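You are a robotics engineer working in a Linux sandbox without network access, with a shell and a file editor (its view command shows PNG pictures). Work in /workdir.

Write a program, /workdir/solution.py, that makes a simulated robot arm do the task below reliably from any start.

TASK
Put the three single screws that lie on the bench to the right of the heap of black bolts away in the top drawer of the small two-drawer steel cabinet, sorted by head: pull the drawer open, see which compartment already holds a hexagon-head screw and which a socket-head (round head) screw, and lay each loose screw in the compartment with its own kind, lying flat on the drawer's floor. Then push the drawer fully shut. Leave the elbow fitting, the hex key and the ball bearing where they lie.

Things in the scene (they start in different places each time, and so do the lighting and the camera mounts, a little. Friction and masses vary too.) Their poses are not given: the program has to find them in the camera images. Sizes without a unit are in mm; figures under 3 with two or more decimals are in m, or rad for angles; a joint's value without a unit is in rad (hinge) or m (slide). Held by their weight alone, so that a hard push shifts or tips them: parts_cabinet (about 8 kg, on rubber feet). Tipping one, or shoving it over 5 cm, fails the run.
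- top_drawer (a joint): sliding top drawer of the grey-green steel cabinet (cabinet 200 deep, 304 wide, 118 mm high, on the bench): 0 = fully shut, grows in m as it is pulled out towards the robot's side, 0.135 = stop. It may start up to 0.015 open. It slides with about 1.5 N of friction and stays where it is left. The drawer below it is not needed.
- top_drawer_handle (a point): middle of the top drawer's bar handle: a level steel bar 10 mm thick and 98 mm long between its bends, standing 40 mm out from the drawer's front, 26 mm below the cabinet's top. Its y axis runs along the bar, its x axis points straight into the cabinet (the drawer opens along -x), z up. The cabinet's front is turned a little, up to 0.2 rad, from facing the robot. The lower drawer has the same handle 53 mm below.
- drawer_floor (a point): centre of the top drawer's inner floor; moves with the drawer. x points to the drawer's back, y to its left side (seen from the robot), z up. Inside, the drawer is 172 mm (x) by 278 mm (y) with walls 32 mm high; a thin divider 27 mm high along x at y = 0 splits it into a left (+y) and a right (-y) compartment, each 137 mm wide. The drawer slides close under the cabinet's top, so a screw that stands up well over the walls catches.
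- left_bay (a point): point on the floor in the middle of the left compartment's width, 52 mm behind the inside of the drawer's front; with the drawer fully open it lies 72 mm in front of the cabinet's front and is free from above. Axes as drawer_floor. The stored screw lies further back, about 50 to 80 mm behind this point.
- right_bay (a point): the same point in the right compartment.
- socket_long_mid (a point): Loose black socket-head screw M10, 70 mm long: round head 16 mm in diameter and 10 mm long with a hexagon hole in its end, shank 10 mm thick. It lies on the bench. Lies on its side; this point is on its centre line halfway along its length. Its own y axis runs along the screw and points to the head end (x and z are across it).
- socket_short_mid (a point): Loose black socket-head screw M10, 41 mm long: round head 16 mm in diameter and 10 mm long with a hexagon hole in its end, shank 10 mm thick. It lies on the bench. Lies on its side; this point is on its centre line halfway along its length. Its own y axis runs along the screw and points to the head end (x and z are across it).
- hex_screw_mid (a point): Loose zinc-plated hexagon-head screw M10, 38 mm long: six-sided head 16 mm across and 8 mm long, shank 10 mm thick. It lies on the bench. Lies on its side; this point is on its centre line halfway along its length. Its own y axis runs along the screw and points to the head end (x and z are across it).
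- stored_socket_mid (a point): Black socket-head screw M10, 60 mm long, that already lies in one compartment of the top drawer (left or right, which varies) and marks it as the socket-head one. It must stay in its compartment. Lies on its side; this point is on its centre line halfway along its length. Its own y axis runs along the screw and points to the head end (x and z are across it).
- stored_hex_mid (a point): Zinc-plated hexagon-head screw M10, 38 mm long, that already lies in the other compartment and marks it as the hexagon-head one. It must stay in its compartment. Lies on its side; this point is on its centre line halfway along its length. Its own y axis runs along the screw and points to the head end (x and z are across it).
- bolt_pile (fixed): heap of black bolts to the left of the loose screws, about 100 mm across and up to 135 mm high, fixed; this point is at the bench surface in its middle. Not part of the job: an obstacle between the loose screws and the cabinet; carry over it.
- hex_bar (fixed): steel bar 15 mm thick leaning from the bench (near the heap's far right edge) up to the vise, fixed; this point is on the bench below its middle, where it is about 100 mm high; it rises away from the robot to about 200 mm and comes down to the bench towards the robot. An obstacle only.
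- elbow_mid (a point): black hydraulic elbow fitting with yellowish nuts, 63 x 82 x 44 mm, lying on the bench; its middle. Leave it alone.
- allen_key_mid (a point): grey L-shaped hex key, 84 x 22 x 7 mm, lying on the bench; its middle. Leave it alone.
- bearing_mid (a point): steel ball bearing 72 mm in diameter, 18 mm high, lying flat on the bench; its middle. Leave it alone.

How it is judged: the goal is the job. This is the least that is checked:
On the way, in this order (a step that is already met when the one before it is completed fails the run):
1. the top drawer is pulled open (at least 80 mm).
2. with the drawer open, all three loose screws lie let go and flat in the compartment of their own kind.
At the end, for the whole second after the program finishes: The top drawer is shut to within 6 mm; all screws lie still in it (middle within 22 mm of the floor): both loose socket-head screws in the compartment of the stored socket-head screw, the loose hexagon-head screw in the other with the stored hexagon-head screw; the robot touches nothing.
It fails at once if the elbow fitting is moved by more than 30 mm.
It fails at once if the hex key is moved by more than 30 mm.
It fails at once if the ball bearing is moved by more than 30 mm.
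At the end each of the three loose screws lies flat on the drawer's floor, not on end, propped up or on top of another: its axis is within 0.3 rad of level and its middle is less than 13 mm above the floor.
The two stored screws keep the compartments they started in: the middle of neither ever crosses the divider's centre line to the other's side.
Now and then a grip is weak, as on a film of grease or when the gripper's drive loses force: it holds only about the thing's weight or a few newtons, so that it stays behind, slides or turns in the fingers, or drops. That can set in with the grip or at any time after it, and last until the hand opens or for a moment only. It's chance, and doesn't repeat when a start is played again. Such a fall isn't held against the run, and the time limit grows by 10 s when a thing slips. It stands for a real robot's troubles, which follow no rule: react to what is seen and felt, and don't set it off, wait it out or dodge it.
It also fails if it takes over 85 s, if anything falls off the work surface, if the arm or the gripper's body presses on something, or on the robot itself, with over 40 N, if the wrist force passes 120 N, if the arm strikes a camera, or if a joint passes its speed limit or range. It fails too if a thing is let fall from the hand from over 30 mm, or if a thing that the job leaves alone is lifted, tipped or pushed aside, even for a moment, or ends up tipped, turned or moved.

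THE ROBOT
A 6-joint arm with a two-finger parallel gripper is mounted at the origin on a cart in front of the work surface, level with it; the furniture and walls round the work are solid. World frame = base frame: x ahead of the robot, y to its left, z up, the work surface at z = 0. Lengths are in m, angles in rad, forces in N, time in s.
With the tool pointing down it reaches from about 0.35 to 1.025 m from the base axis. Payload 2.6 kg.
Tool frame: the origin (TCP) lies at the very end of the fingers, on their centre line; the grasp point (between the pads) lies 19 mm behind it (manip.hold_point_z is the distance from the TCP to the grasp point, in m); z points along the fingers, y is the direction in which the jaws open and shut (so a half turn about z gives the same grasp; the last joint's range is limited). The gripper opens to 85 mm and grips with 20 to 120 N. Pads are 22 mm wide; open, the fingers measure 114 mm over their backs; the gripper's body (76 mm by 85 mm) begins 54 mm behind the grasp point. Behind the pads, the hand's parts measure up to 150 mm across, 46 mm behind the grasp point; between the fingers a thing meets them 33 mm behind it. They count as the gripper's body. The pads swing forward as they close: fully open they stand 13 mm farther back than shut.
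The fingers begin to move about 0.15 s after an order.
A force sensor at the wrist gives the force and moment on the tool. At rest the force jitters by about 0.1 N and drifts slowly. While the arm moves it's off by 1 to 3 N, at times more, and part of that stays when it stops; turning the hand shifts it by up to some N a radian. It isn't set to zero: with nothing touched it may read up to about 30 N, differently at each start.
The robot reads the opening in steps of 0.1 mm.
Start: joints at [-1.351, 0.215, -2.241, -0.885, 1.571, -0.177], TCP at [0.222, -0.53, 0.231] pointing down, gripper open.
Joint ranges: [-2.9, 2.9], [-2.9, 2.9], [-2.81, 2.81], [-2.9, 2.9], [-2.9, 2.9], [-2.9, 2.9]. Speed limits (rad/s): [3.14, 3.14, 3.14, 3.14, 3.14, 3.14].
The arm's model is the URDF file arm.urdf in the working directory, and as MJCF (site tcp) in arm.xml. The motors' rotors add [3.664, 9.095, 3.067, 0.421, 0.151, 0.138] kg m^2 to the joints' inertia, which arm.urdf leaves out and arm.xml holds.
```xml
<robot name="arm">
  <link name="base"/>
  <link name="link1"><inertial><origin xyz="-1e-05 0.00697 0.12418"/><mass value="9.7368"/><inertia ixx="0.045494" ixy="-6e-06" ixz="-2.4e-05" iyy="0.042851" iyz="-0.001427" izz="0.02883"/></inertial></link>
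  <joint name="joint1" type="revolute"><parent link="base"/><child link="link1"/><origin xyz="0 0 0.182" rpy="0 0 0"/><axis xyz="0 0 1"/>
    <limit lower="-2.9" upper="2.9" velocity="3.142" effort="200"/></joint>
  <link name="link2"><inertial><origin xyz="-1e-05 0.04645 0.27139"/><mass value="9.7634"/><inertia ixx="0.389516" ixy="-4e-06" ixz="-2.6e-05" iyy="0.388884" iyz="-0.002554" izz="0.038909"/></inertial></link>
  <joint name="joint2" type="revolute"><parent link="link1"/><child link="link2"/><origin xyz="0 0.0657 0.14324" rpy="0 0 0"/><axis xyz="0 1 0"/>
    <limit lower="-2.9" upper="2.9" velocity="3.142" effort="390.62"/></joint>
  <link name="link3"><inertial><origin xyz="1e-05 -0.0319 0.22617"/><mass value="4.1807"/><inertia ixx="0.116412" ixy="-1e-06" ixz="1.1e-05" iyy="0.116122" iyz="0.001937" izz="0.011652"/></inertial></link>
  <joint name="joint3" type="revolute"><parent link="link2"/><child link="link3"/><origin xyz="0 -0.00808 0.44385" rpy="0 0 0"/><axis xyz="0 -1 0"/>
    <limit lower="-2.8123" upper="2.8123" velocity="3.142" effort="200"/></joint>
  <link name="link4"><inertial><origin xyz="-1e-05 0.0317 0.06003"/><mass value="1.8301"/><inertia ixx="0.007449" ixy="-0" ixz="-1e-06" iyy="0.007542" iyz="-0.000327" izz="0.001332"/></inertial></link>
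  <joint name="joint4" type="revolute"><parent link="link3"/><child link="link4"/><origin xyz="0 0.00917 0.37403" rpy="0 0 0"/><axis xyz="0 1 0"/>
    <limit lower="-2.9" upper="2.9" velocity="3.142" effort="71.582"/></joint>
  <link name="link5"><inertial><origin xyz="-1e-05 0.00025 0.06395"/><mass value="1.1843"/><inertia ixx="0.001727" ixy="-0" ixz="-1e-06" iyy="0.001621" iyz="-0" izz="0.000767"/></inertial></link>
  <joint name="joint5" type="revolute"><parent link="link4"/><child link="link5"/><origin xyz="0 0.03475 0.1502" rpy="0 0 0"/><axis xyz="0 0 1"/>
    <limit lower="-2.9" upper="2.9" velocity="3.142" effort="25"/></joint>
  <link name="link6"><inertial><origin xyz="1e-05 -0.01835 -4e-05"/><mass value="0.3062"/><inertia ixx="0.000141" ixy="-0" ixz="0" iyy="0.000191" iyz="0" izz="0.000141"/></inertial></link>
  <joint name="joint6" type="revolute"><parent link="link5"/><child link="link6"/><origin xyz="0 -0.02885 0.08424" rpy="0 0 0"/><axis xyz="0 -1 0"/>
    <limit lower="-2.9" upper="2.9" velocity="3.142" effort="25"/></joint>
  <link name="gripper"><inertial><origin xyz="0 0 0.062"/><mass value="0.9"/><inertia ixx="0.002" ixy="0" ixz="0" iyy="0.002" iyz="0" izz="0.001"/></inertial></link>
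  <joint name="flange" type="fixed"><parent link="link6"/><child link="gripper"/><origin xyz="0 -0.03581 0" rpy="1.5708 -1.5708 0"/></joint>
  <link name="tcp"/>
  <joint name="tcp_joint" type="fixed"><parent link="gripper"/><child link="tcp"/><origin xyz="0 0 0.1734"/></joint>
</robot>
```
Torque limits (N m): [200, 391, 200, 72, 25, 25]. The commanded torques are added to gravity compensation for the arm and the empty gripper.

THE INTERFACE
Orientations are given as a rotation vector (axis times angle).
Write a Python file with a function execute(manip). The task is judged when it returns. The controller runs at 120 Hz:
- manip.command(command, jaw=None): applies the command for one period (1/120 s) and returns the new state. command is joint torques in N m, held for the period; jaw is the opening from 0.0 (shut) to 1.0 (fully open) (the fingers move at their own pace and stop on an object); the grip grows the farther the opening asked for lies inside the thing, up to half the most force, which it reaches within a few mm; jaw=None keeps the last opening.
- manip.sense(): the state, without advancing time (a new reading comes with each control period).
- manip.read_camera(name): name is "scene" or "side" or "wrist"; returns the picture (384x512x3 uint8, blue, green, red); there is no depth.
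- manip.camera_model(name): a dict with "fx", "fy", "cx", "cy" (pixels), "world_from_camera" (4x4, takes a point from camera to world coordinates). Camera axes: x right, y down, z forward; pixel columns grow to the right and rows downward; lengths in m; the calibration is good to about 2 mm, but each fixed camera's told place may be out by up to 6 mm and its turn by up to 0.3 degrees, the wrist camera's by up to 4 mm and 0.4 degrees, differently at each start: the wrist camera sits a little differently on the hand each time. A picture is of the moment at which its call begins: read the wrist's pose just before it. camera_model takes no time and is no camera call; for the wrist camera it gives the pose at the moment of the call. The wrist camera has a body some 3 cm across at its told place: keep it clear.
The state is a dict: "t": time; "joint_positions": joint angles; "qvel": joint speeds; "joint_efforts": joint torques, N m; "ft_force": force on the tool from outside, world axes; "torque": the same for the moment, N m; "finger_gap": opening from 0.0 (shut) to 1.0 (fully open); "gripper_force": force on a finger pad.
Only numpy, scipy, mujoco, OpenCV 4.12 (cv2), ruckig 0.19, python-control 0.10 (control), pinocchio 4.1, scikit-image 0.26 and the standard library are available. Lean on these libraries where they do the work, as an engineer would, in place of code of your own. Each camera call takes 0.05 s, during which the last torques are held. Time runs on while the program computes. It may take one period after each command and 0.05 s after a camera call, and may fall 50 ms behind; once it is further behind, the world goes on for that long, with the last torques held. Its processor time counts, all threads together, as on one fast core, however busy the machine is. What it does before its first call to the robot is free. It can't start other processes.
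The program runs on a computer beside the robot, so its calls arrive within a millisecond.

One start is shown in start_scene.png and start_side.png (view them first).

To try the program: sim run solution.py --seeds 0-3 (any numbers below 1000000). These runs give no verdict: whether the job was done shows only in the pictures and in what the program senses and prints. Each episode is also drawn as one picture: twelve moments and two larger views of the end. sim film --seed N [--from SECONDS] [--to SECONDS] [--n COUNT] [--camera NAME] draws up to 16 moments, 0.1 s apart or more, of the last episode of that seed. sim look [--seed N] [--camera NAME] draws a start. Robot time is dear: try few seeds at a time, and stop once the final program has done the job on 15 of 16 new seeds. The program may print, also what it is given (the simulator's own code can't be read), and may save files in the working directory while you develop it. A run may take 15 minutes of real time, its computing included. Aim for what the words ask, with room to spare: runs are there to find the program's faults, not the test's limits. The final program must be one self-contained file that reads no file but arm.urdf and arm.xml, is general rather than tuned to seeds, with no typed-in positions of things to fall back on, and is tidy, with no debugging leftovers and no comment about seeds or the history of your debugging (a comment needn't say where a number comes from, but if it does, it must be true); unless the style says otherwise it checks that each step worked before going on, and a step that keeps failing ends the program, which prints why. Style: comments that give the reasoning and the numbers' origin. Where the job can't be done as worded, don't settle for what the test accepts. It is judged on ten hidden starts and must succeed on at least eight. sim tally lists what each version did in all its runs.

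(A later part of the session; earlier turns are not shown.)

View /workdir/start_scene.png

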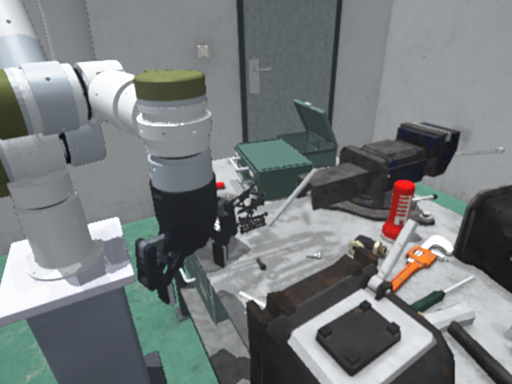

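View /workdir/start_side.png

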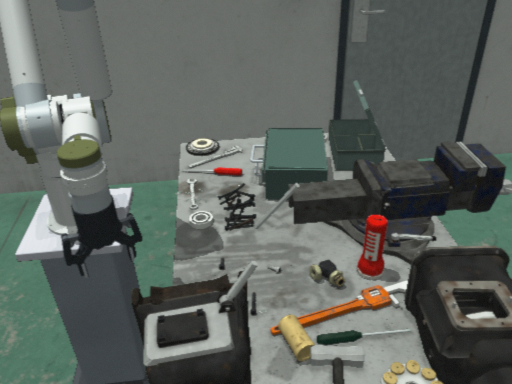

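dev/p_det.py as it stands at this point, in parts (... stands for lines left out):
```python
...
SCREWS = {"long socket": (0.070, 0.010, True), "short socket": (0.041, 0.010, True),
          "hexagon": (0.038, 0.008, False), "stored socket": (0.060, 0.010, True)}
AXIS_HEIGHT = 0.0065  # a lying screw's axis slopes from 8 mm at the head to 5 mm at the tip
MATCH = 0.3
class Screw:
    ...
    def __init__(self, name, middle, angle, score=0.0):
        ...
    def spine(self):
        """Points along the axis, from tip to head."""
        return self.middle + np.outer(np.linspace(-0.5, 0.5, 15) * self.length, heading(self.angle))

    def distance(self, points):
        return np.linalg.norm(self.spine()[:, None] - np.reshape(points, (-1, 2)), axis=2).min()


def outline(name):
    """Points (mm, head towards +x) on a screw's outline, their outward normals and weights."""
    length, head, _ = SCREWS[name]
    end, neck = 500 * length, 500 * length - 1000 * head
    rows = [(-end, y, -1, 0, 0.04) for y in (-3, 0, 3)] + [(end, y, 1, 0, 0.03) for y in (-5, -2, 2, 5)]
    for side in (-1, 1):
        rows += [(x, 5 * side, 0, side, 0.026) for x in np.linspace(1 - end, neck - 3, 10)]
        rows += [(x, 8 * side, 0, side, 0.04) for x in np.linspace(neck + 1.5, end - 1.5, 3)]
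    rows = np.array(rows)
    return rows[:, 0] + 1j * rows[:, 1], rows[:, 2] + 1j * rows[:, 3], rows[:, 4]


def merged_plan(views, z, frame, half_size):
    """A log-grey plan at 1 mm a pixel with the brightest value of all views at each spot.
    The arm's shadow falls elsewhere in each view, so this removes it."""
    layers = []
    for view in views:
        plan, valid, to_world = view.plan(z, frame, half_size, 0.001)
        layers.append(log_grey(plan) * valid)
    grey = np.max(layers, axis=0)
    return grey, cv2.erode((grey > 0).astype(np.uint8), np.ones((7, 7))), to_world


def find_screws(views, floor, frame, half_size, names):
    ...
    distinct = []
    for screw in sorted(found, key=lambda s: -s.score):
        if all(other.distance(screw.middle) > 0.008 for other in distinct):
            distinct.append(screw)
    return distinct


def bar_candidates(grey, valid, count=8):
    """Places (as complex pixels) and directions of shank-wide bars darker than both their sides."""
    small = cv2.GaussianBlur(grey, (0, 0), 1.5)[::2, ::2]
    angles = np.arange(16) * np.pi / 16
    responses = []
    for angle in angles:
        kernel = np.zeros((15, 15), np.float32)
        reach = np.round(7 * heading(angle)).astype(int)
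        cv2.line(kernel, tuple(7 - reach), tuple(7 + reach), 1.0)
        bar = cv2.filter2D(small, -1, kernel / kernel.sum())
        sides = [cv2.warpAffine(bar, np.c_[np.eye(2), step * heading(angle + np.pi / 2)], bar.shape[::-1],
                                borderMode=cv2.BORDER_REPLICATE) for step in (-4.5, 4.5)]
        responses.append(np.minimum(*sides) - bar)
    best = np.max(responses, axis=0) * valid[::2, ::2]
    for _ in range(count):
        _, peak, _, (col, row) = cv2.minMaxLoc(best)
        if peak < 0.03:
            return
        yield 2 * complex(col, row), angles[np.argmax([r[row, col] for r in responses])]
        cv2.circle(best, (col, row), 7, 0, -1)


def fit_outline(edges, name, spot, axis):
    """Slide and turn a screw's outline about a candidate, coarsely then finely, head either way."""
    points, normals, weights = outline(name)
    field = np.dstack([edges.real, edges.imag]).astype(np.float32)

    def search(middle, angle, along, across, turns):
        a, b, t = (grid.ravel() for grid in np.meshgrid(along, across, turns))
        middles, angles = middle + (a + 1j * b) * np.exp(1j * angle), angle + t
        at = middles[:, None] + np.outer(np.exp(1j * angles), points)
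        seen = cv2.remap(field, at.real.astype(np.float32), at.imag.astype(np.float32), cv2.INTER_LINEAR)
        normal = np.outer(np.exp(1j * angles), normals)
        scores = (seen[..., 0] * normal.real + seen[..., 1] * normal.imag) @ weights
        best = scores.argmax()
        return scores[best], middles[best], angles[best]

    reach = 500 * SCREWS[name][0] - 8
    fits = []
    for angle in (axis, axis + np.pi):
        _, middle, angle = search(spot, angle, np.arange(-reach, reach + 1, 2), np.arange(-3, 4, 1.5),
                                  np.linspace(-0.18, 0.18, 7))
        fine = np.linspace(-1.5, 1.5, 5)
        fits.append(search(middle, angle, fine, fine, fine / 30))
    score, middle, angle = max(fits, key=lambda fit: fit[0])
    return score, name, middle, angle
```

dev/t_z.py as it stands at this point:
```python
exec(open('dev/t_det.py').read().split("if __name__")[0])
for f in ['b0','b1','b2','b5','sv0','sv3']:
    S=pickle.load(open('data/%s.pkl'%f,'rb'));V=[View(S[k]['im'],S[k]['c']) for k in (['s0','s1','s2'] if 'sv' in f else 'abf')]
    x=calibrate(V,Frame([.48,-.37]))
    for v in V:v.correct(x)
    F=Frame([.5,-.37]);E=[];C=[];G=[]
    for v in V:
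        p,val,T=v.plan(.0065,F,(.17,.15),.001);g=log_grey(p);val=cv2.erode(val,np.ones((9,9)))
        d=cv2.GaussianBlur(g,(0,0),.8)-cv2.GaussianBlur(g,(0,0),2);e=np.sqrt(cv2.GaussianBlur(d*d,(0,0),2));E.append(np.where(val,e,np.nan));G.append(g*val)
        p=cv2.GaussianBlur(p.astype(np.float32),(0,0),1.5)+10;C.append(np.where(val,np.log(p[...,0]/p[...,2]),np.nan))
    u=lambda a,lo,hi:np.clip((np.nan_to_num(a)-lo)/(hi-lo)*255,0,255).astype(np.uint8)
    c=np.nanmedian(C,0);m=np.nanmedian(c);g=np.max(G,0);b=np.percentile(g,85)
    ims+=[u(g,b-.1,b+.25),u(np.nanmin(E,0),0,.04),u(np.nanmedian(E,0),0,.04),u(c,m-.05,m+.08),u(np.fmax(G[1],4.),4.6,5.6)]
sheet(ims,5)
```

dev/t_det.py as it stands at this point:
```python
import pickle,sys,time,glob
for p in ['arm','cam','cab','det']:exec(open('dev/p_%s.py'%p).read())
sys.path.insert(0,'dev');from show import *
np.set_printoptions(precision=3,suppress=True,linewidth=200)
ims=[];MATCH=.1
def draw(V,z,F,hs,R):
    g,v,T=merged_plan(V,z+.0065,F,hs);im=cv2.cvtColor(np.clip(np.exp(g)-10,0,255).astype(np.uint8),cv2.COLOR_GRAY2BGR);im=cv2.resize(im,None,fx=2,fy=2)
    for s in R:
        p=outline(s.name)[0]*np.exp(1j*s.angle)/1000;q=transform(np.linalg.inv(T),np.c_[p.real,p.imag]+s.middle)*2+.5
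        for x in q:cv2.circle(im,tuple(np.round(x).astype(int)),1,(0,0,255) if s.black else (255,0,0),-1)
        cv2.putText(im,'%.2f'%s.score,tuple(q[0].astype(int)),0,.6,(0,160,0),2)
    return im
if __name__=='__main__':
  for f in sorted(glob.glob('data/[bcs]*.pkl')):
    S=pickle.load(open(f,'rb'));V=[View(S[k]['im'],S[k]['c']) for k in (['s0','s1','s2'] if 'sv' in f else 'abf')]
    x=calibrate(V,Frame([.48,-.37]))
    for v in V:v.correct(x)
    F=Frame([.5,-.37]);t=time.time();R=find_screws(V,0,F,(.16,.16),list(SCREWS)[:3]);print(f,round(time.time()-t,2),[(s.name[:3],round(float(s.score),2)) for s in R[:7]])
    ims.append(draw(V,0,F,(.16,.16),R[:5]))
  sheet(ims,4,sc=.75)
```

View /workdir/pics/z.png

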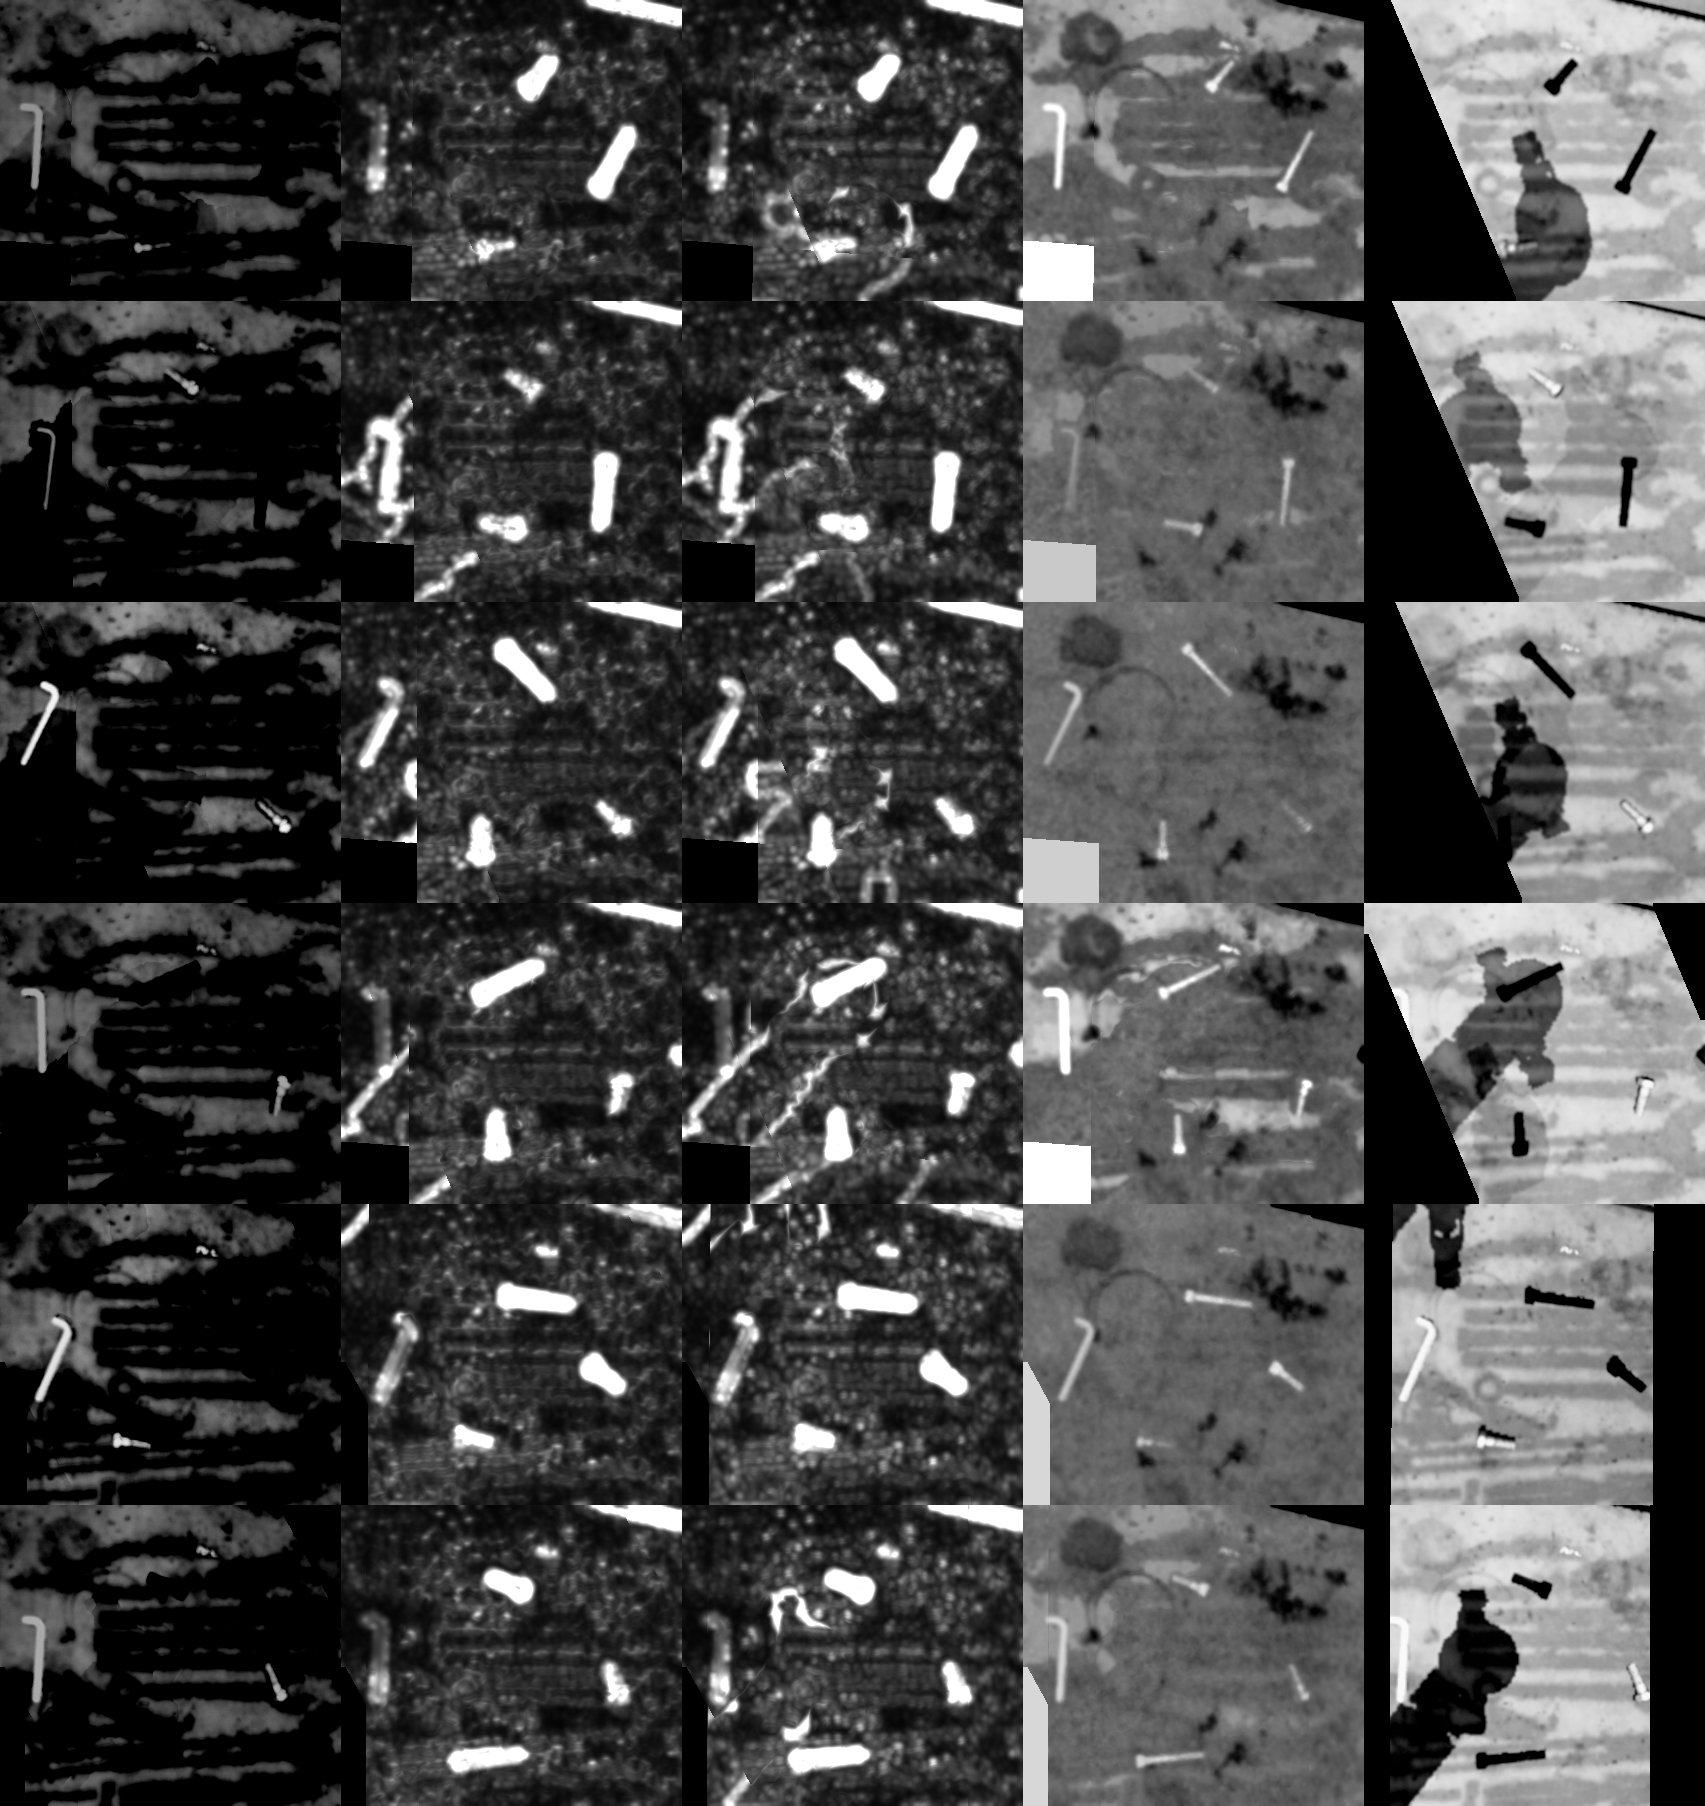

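```bash
cd /workdir; python - <<'E'
s=open('dev/p_det.py').read()
a=s.index('def merged_plan');b=s.index('def bar_candidates')
s=s[:a]+'''class Survey:
    """Several views of one level floor, merged in a plan of 1 mm a pixel.

    The arm's shadow falls elsewhere in each view. So `grey` keeps the brightest value at each
    spot, `detail` (fine, sharp structure) the least, and `slopes` stay apart, to be averaged.
    """

    def __init__(self, views, floor, frame, half_size):
        self.frame = frame
        greys, details, self.slopes, count = [], [], [], 0
        for view in views:
            plan, valid, self.to_world = view.plan(floor + AXIS_HEIGHT, frame, half_size, 0.001)
            grey = log_grey(plan)
            fine = cv2.GaussianBlur(grey, (0, 0), 0.8)
            band = fine - cv2.GaussianBlur(grey, (0, 0), 2)
            greys.append(grey * valid)
            details.append(np.where(valid, np.sqrt(cv2.GaussianBlur(band**2, (0, 0), 2)), 1))
            self.slopes.append((cv2.Sobel(fine, -1, 1, 0) + 1j * cv2.Sobel(fine, -1, 0, 1)) / 8 * valid)
            count = count + valid
        self.grey, self.detail = np.max(greys, axis=0), np.min(details, axis=0)
        self.valid, self.count = cv2.erode(np.minimum(count, 1), np.ones((7, 7))), np.maximum(count, 1)

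    def sample(self, layer, screw, along, across):
        """A layer's values on a grid given in mm from the screw's middle."""
        grid = np.stack(np.meshgrid(along, across), axis=-1) / 1000
        at = transform(np.linalg.inv(self.to_world), Frame(screw.middle, screw.angle).to_world(grid))
        return cv2.remap(layer, at.astype(np.float32), None, cv2.INTER_LINEAR, borderMode=cv2.BORDER_REPLICATE)

    def find_screws(self, names):
        """All lying screws of the named sorts, best match first."""
        found = []
        for black in (True, False):
            sorts = [name for name in names if SCREWS[name][2] == black]
            if not sorts:
                continue
            # Edges count by direction more than by strength, so only a whole outline scores well.
            sign, knee = (1, 0.05) if black else (-1, 0.025)
            edges = sum(sign * slope / (np.abs(slope) + knee) for slope in self.slopes) / self.count
            # Zinc is hardly brighter than the bench's pale stripes, but those are blurred and it is sharp.
            shade = self.grey if black else -self.grey - 8 * np.minimum(self.detail, 0.04)
            for spot, axis in bar_candidates(shade, self.valid * (self.detail > 0.015), 8 if black else 14):
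                fits = [fit_outline(edges, name, spot, axis) for name in sorts]
                score, name, middle, angle = max(fits, key=lambda fit: fit[0])
                screw = Screw(name, transform(self.to_world, [middle.real, middle.imag]),
                              angle + self.frame.angle)
                screw.score = score if black else score + self.zinc_bonus(screw)
                if screw.score > MATCH:
                    found.append(screw)
        distinct = []
        for screw in sorted(found, key=lambda s: -s.score):
            if all(other.distance(screw.middle) > 0.008 for other in distinct):
                distinct.append(screw)
        return distinct

    def zinc_bonus(self, screw):
        """For sharp detail all along the screw that stops at both its ends (the hex key's goes on)."""
        inside = self.sample(self.detail, screw, np.arange(-16, 17, 4), [-4, 0, 4]).mean(axis=0)
        inside = np.percentile(inside, 25)
        beyond = max(self.sample(self.detail, screw, side * np.arange(27, 40, 3), [-3, 0, 3]).mean()
                     for side in (-1, 1))
        self.dbg=(inside,beyond);screw.dbg=self.dbg
        return 0.4 * np.clip(min(inside / 0.02 - 0.8, 1.2 - 2 * beyond / inside), -0.6, 0.6)


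'''+s[b:]
s=s.replace('valid, count=8)','valid, count)')
open('dev/p_det.py','w').write(s)
s=open('dev/t_det.py').read()
s=s.replace("def draw(V,z,F,hs,R):\n    g,v,T=merged_plan(V,z+.0065,F,hs)","def draw(U,R):\n    g,T=U.grey,U.to_world")
s=s.replace("R=find_screws(V,0,F,(.16,.16),list(SCREWS)[:3])","U=Survey(V,0,F,(.17,.15));R=U.find_screws(list(SCREWS)[:3])").replace("draw(V,0,F,(.16,.16),R[:5])","draw(U,R[:5])").replace("round(float(s.score),2))","round(float(s.score),2),*[int(1e3*d) for d in getattr(s,'dbg',[])])")
open('dev/t_det.py','w').write(s)
E
python dev/t_det.py
```

View /workdir/pics/z.png

```text
data/b0.pkl 0.09 [('sho', 0.75), ('lon', 0.74), ('hex', 0.52, 29, 13), ('hex', 0.47, 20, 9), ('sho', 0.47), ('hex', 0.44, 21, 14), ('hex', 0.4, 25, 14)]
data/b1.pkl 0.09 [('lon', 0.73), ('sho', 0.69), ('hex', 0.46, 21, 10), ('hex', 0.43, 20, 6), ('sho', 0.4), ('hex', 0.39, 48, 37), ('hex', 0.36, 44, 34)]
data/b2.pkl 0.09 [('lon', 0.74), ('sho', 0.72), ('hex', 0.66, 27, 4), ('sho', 0.44), ('hex', 0.35, 16, 7), ('hex', 0.33, 35, 26), ('hex', 0.31, 24, 19)]
data/b3.pkl 0.08 [('lon', 0.74), ('sho', 0.73), ('hex', 0.63, 44, 7), ('sho', 0.45), ('hex', 0.42, 45, 34), ('hex', 0.24, 29, 61), ('hex', 0.2, 28, 47)]
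data/b4.pkl 0.08 [('lon', 0.7), ('sho', 0.67), ('hex', 0.62, 34, 9), ('hex', 0.56, 41, 22), ('sho', 0.44), ('hex', 0.37, 23, 14), ('hex', 0.27, 18, 13)]
data/b5.pkl 0.08 [('lon', 0.75), ('sho', 0.73), ('hex', 0.59, 29, 7), ('hex', 0.51, 21, 8), ('sho', 0.45), ('hex', 0.21, 17, 18), ('hex', 0.18, 12, 12)]
data/c0.pkl 0.08 [('lon', 0.74), ('sho', 0.71), ('hex', 0.64, 29, 10), ('hex', 0.61, 25, 13), ('sho', 0.44), ('hex', 0.42, 18, 10), ('hex', 0.4, 32, 24)]
data/c1.pkl 0.08 [('hex', 0.83, 36, 7), ('lon', 0.7), ('sho', 0.67), ('hex', 0.6, 24, 13), ('hex', 0.36, 21, 15), ('hex', 0.15, 24, 25), ('hex', 0.12, 16, 991)]
data/sv0.pkl 0.08 [('hex', 0.88, 41, 10), ('sho', 0.76), ('lon', 0.74), ('hex', 0.56, 27, 16), ('sho', 0.48), ('hex', 0.46, 27, 12), ('hex', 0.21, 17, 24)]
data/sv1.pkl 0.09 [('lon', 0.72), ('hex', 0.72, 31, 9), ('sho', 0.69), ('hex', 0.57, 27, 10), ('sho', 0.51), ('hex', 0.37, 24, 17), ('hex', 0.24, 23, 489)]
data/sv2.pkl 0.09 [('hex', 0.76, 35, 11), ('sho', 0.75), ('lon', 0.71), ('hex', 0.59, 27, 7), ('hex', 0.55, 24, 7), ('sho', 0.51), ('hex', 0.39, 23, 18)]
data/sv3.pkl 0.08 [('sho', 0.76), ('hex', 0.73, 33, 7), ('lon', 0.72), ('sho', 0.55), ('hex', 0.53, 23, 13), ('hex', 0.53, 24, 10), ('hex', 0.52, 28, 10)]
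```

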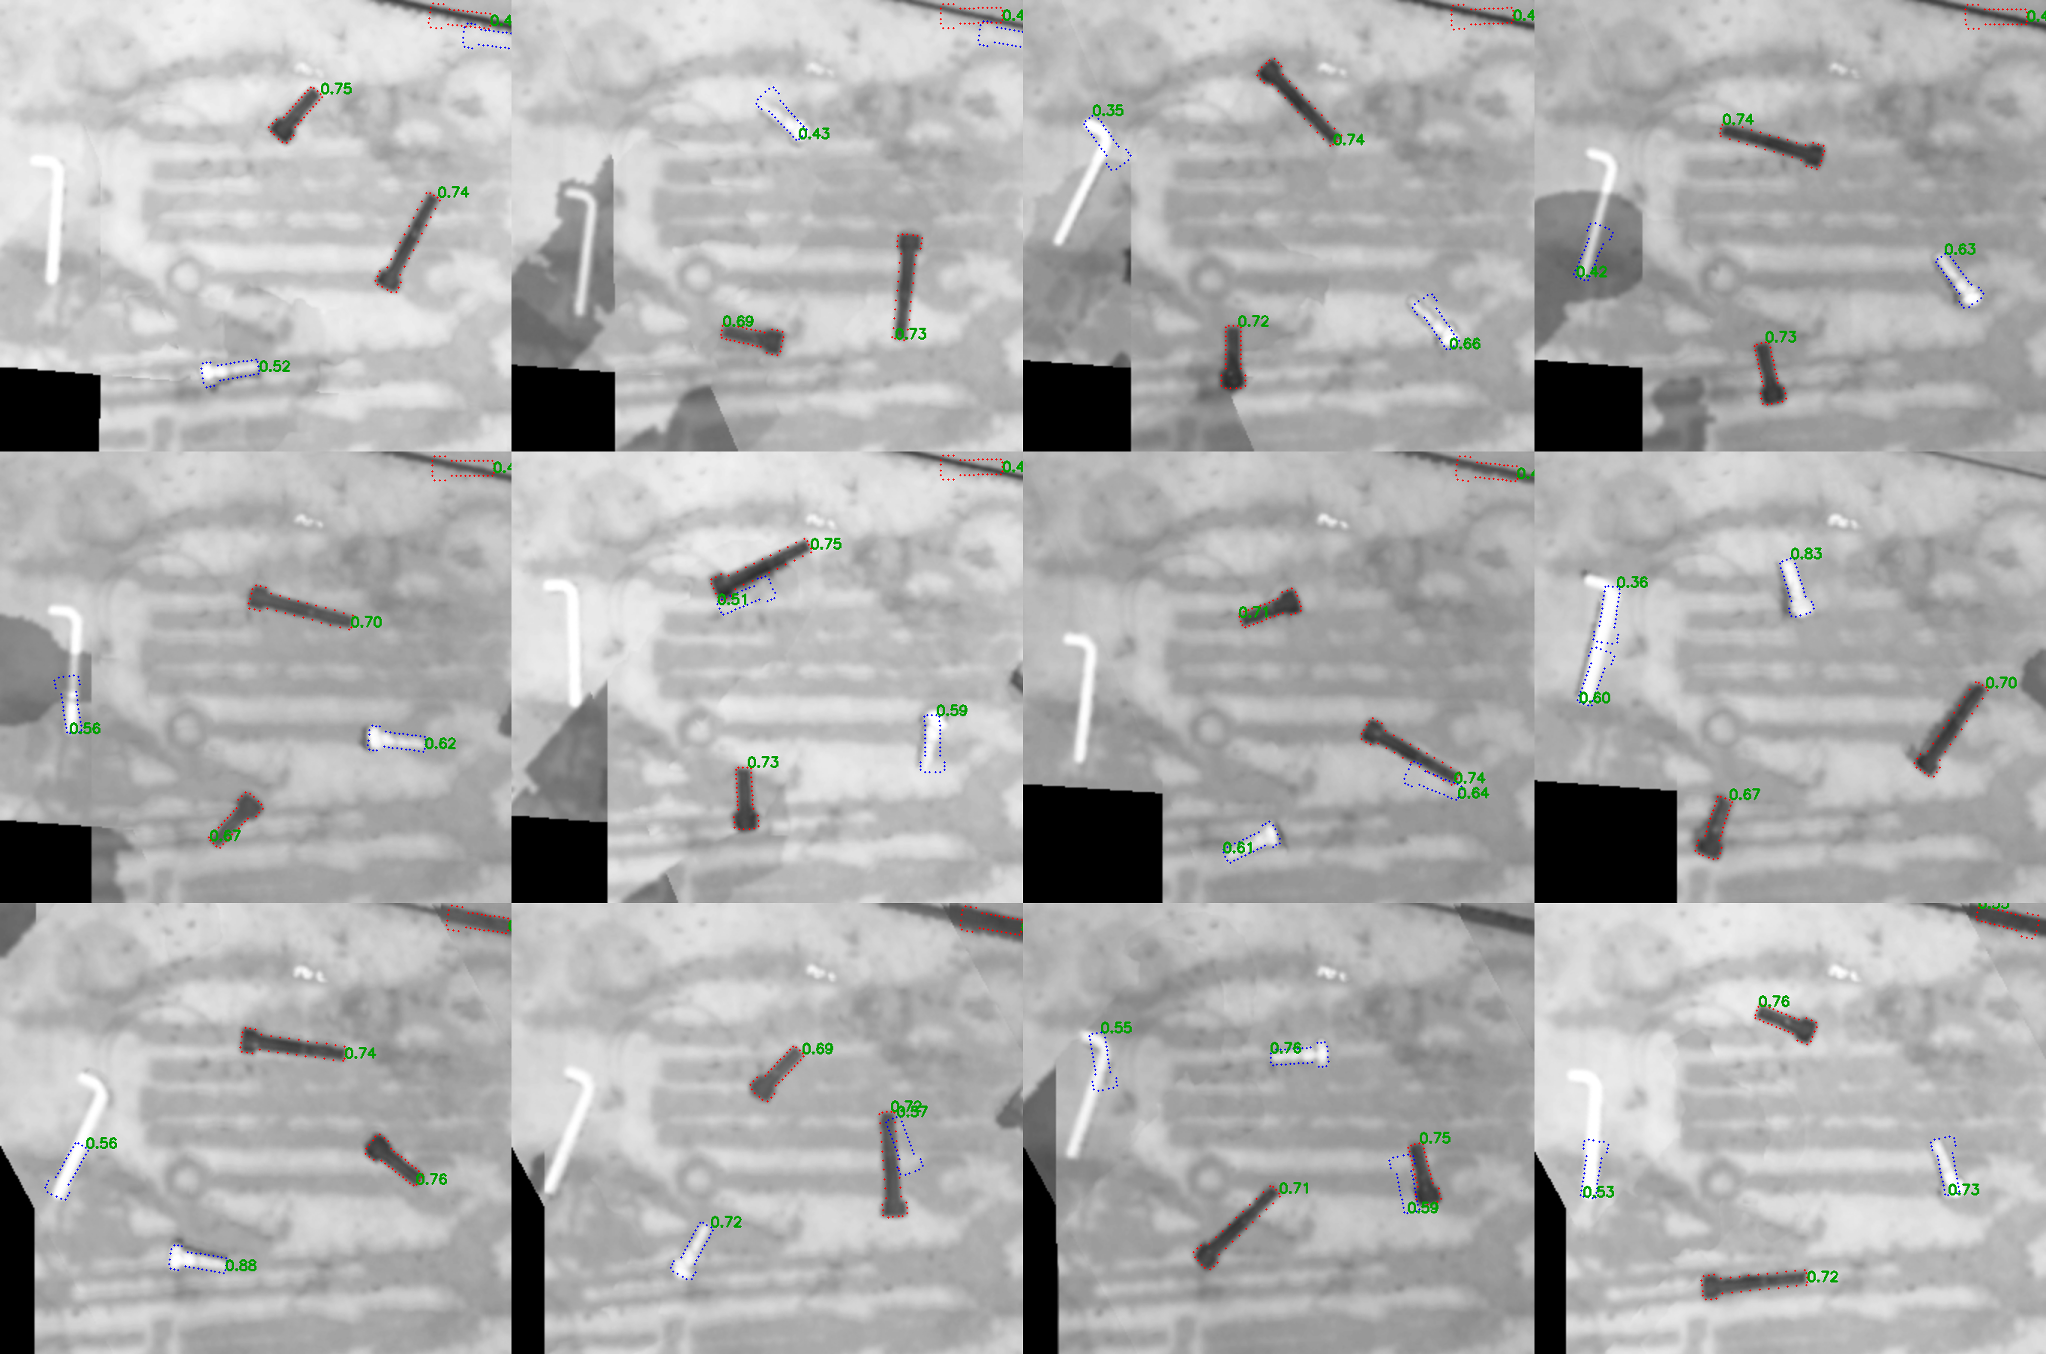

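```bash
cd /workdir; cat > dev/t_z.py <<'E'
exec(open('dev/t_det.py').read().split("if __name__")[0])
P=dict(b0=(230,372),b1=(782-511,114),b2=(1437-1022,322),b3=(1958-1533,281),b4=(397,742-451),b5=(932-511,742-451),c0=(1252-1022,846-451),c1=(1796-1533,588-451),sv0=(197,1260-902),sv1=(694-511,1250-902),sv2=(1300-1022,1055-902),sv3=(1949-1533,1167-902))
for f,p in P.items():
    S=pickle.load(open('data/%s.pkl'%f,'rb'));V=[View(S[k]['im'],S[k]['c']) for k in (['s0','s1','s2']*2 if 'sv' in f else 'abfcde' if 'b' in f else 'abf'*2)]
    x=calibrate(V[:3],Frame([.48,-.37]))
    for v in V:v.correct(x)
    F=Frame(np.array([.33,-.52])+np.array(p)/1500)
    ims+=[v.plan(.0065,F,(.032,.032),.0004)[0] for v in V]
sheet(ims,12)
E
python dev/t_z.py
```

View /workdir/pics/z.png

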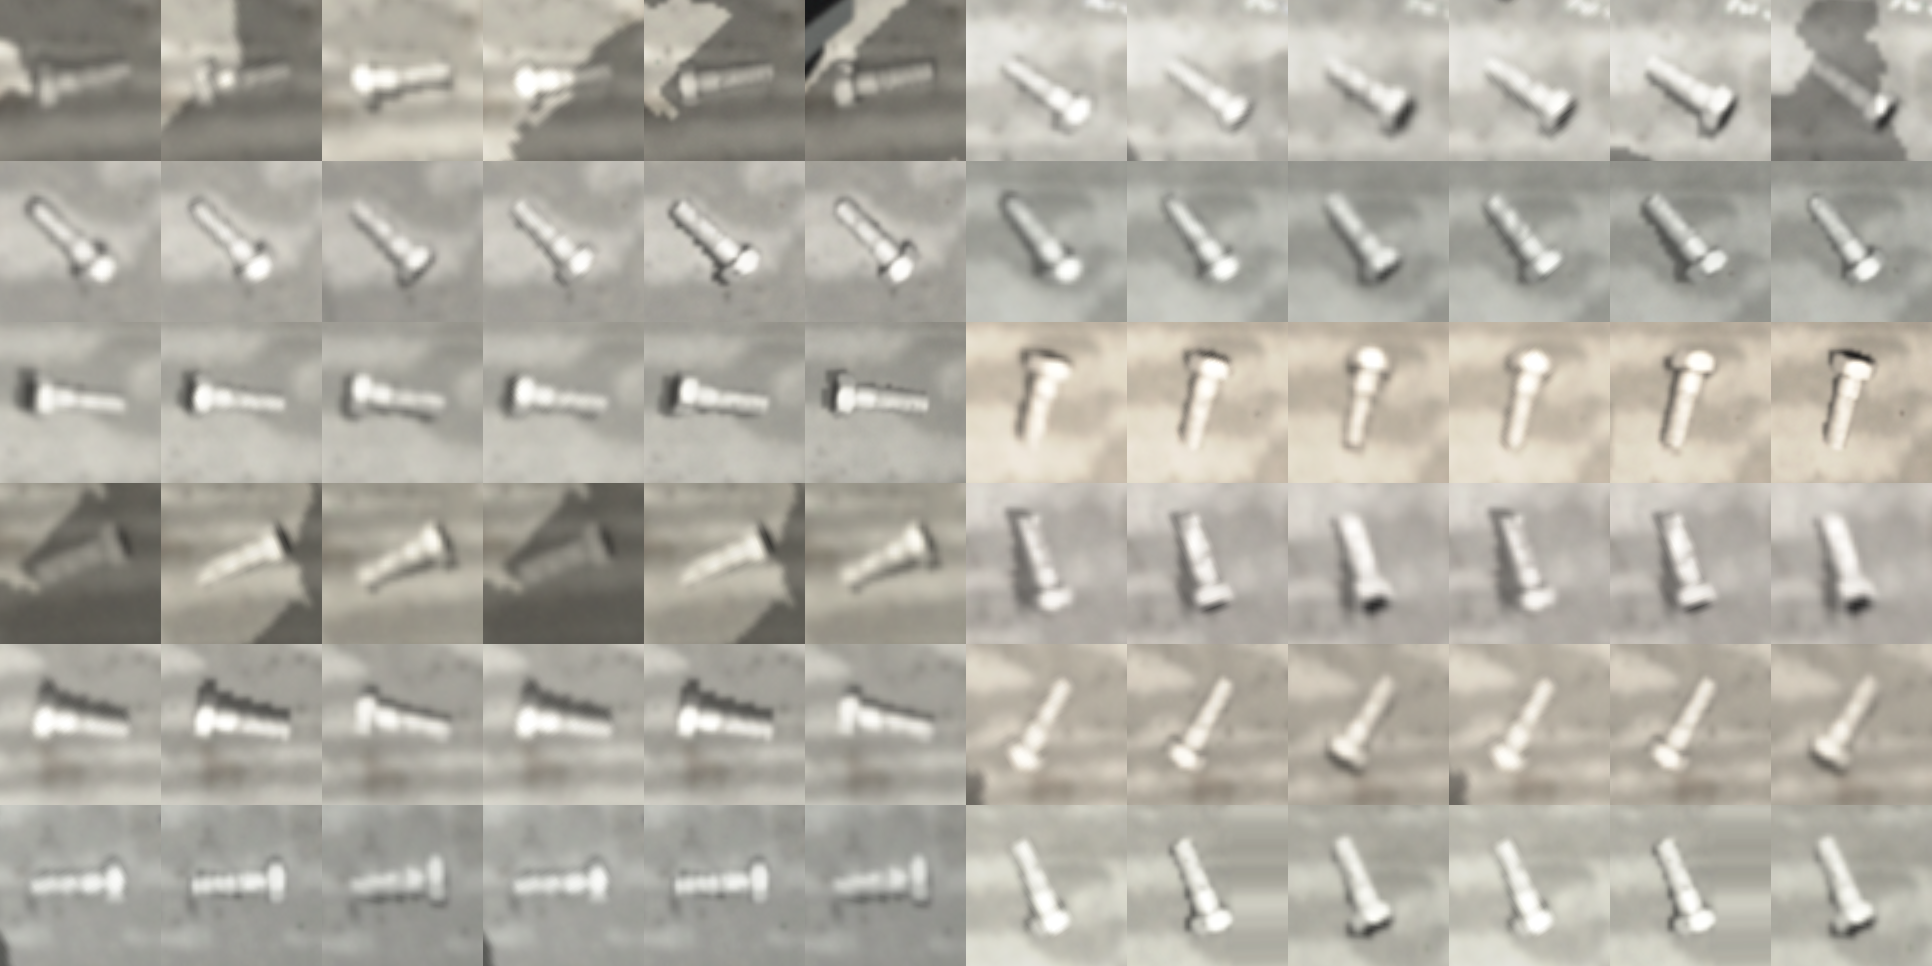

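```bash
cd /workdir; python - <<'E'
s=open('dev/p_det.py').read()
a=s.index('def outline');b=s.index('class Survey')
s=s[:a]+'''def outline(name):
    """Points (complex, mm, head towards +x) on a screw's outline, outward normals and weights."""
    length, head, black = SCREWS[name]
    end, neck = 500 * length, 500 * length - 1000 * head
    # Zinc shows as a bright core inside a shaded rim, so its outline is drawn smaller.
    shank, rim, inset = (5, 8, 0) if black else (3.8, 6.2, 0.8)
    rows = [(inset - end, y * shank, -1, 0, 0.04) for y in (-0.5, 0, 0.5)]
    rows += [(end - inset, y * rim, 1, 0, 0.03) for y in (-0.6, -0.2, 0.2, 0.6)]
    for side in (-1, 1):
        rows += [(x, shank * side, 0, side, 0.024) for x in np.linspace(2 - end, neck - 3, 10)]
        rows += [(x, rim * side, 0, side, 0.036) for x in np.linspace(neck + 2, end - 2.5, 3)]
        rows += [(neck, (shank + 2) * side, -1, 0, 0.032)]
    rows = np.array(rows)
    return rows[:, 0] + 1j * rows[:, 1], rows[:, 2] + 1j * rows[:, 3], rows[:, 4]


'''+s[b:]
a=s.index('    def find_screws');b=s.index('def bar_candidates')
s=s[:a]+'''    def find_screws(self, names):
        """All lying screws of the named sorts, best match first."""
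        found, free = [], self.valid.copy()
        for black in (True, False):
            sorts = [name for name in names if SCREWS[name][2] == black]
            if not sorts:
                continue
            # Edges count by direction more than by strength, so only a whole outline scores well.
            sign, knee = (1, 0.05) if black else (-1, 0.025)
            edges = free * sum(sign * slope / (np.abs(slope) + knee) for slope in self.slopes) / self.count
            # Zinc is hardly brighter than the bench's pale stripes, but those are blurred and it is sharp.
            shade = self.grey if black else -self.grey - 8 * np.minimum(self.detail, 0.04)
            matches = []
            for spot, axis in bar_candidates(shade, free * (self.detail > 0.015), 10 if black else 14):
                fits = []
                for name in sorts:
                    for angle in (axis, axis + np.pi):
                        score, middle, angle = fit_outline(edges, name, spot, angle)
                        screw = Screw(name, transform(self.to_world, [middle.real, middle.imag]),
                                      angle + self.frame.angle)
                        screw.score = score if black else score + self.zinc_bonus(screw)
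                        fits.append(screw)
                matches.append(max(fits, key=lambda s: s.score))
            for screw in sorted(matches, key=lambda s: -s.score):
                if screw.score > MATCH and all(other.distance(screw.middle) > 0.008 for other in found):
                    found.append(screw)
                    # The bench beside a black screw must not pass for a bright one.
                    ends = transform(np.linalg.inv(self.to_world), screw.spine()[[0, -1]]).round().astype(int)
                    cv2.line(free, tuple(ends[0]), tuple(ends[1]), 0, 17)
        return sorted(found, key=lambda s: -s.score)

    def zinc_bonus(self, screw):
        """Evidence besides the outline: the thing is sharp, widest at the head, and ends where a
        screw would (the hex key is as bright, but goes on)."""
        sharp = self.sample(self.detail, screw, np.arange(-16, 17, 4), [-4, 0, 4]).mean()
        head, tip = (self.sample(self.detail, screw, side * np.arange(11, 20, 2), [-9, -7, 7, 9]).mean()
                     for side in (1, -1))
        ridges = []
        for along in (np.arange(-16, 17, 2), np.arange(24, 38, 2), -np.arange(24, 38, 2)):
            section = self.sample(self.grey, screw, along, np.arange(-12, 13, 1.5)).mean(axis=1)
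            ridges.append((section[4:-4] - np.maximum(section[:-8], section[8:])).max())
        goes_on = max(ridges[1:]) / max(ridges[0], 0.02)
        screw.dbg=(sharp,ridges[0],goes_on/10,(head-tip)/(head+tip)/10)
        return (0.3 * min(sharp / 0.025 - 1, 0.3) + 0.2 * (head - tip) / (head + tip + 1e-6)
                - 0.5 * np.clip(goes_on - 0.35, 0, 0.6))


'''+s[b:]
a=s.index('    reach = 500 * SCREWS')
s=s[:a]+'''    reach = 500 * SCREWS[name][0] - 6
    _, middle, angle = search(spot, axis, np.arange(-reach, reach + 1, 2), np.arange(-4.5, 5, 1.5),
                              np.linspace(-0.28, 0.28, 9))
    fine = np.linspace(-1.5, 1.5, 5)
    return search(middle, angle, fine, fine, fine / 30)


'''
s=s.replace('coarsely then finely, head either way','coarsely then finely')
open('dev/p_det.py','w').write(s)
E
sed -i 's/MATCH=.1/MATCH=.25/' dev/t_det.py; python dev/t_det.py
```

View /workdir/pics/z.png

```text
data/b0.pkl 0.14 [('hex', 0.75, 33, 232, 27, 42), ('sho', 0.75), ('lon', 0.74), ('hex', 0.58, 28, 279, 40, 13), ('sho', 0.43), ('hex', 0.26, 34, 28, -130, -2)]
data/b1.pkl 0.13 [('lon', 0.73), ('sho', 0.68), ('hex', 0.63, 31, 152, 25, 40), ('hex', 0.6, 31, 93, 23, 71), ('hex', 0.4, 49, 501, 92, -1), ('sho', 0.38), ('hex', 0.36, 48, 508, 98, 20)]
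data/b2.pkl 0.12 [('lon', 0.73), ('sho', 0.7), ('hex', 0.61, 40, 150, 3, 36), ('hex', 0.44, 25, 107, 12, 28), ('sho', 0.42), ('hex', 0.34, 39, 308, 103, 16), ('hex', 0.27, 32, 217, 142, 18)]
data/b3.pkl 0.13 [('lon', 0.74), ('sho', 0.73), ('hex', 0.7, 49, 274, -5, 27), ('hex', 0.49, 52, 549, 80, 6), ('sho', 0.42), ('hex', 0.32, 20, 113, 31, 60), ('hex', 0.28, 43, 387, 146, 12)]
data/b4.pkl 0.13 [('hex', 0.8, 40, 193, -20, 35), ('lon', 0.69), ('sho', 0.67), ('hex', 0.53, 40, 418, 58, 22), ('sho', 0.41), ('hex', 0.34, 29, 254, 175, 52)]
data/b5.pkl 0.13 [('lon', 0.75), ('hex', 0.72, 38, 173, 9, 46), ('sho', 0.72), ('sho', 0.42), ('hex', 0.34, 22, 131, 73, 48), ('hex', 0.33, 25, 43, -4, 44)]
data/c0.pkl 0.13 [('hex', 0.83, 34, 224, 27, 43), ('lon', 0.72), ('sho', 0.72), ('hex', 0.55, 39, 406, 79, 39), ('hex', 0.42, 20, 128, 35, 75), ('sho', 0.41), ('hex', 0.38, 35, 361, 96, 37)]
data/c1.pkl 0.13 [('lon', 0.71), ('sho', 0.67), ('hex', 0.49, 35, 236, 72, 8), ('hex', 0.45, 24, 249, 22, 90), ('hex', 0.44, 38, 282, 9, 9), ('sho', 0.34), ('sho', 0.34)]
data/sv0.pkl 0.12 [('hex', 0.81, 45, 295, 20, 10), ('sho', 0.75), ('lon', 0.74), ('hex', 0.52, 29, 318, 54, -2), ('sho', 0.44)]
data/sv1.pkl 0.11 [('hex', 0.77, 32, 244, 3, 30), ('lon', 0.71), ('sho', 0.68), ('hex', 0.62, 28, 356, 41, 41), ('sho', 0.46)]
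data/sv2.pkl 0.11 [('hex', 0.76, 38, 227, 43, 26), ('sho', 0.74), ('lon', 0.7), ('sho', 0.47), ('hex', 0.4, 25, 114, 0, 14), ('hex', 0.37, 27, 266, 82, 0), ('hex', 0.26, 21, 78, -52, 51)]
data/sv3.pkl 0.12 [('hex', 0.77, 40, 251, 4, 37), ('sho', 0.75), ('lon', 0.72), ('hex', 0.55, 24, 232, 41, 17), ('sho', 0.51)]
```

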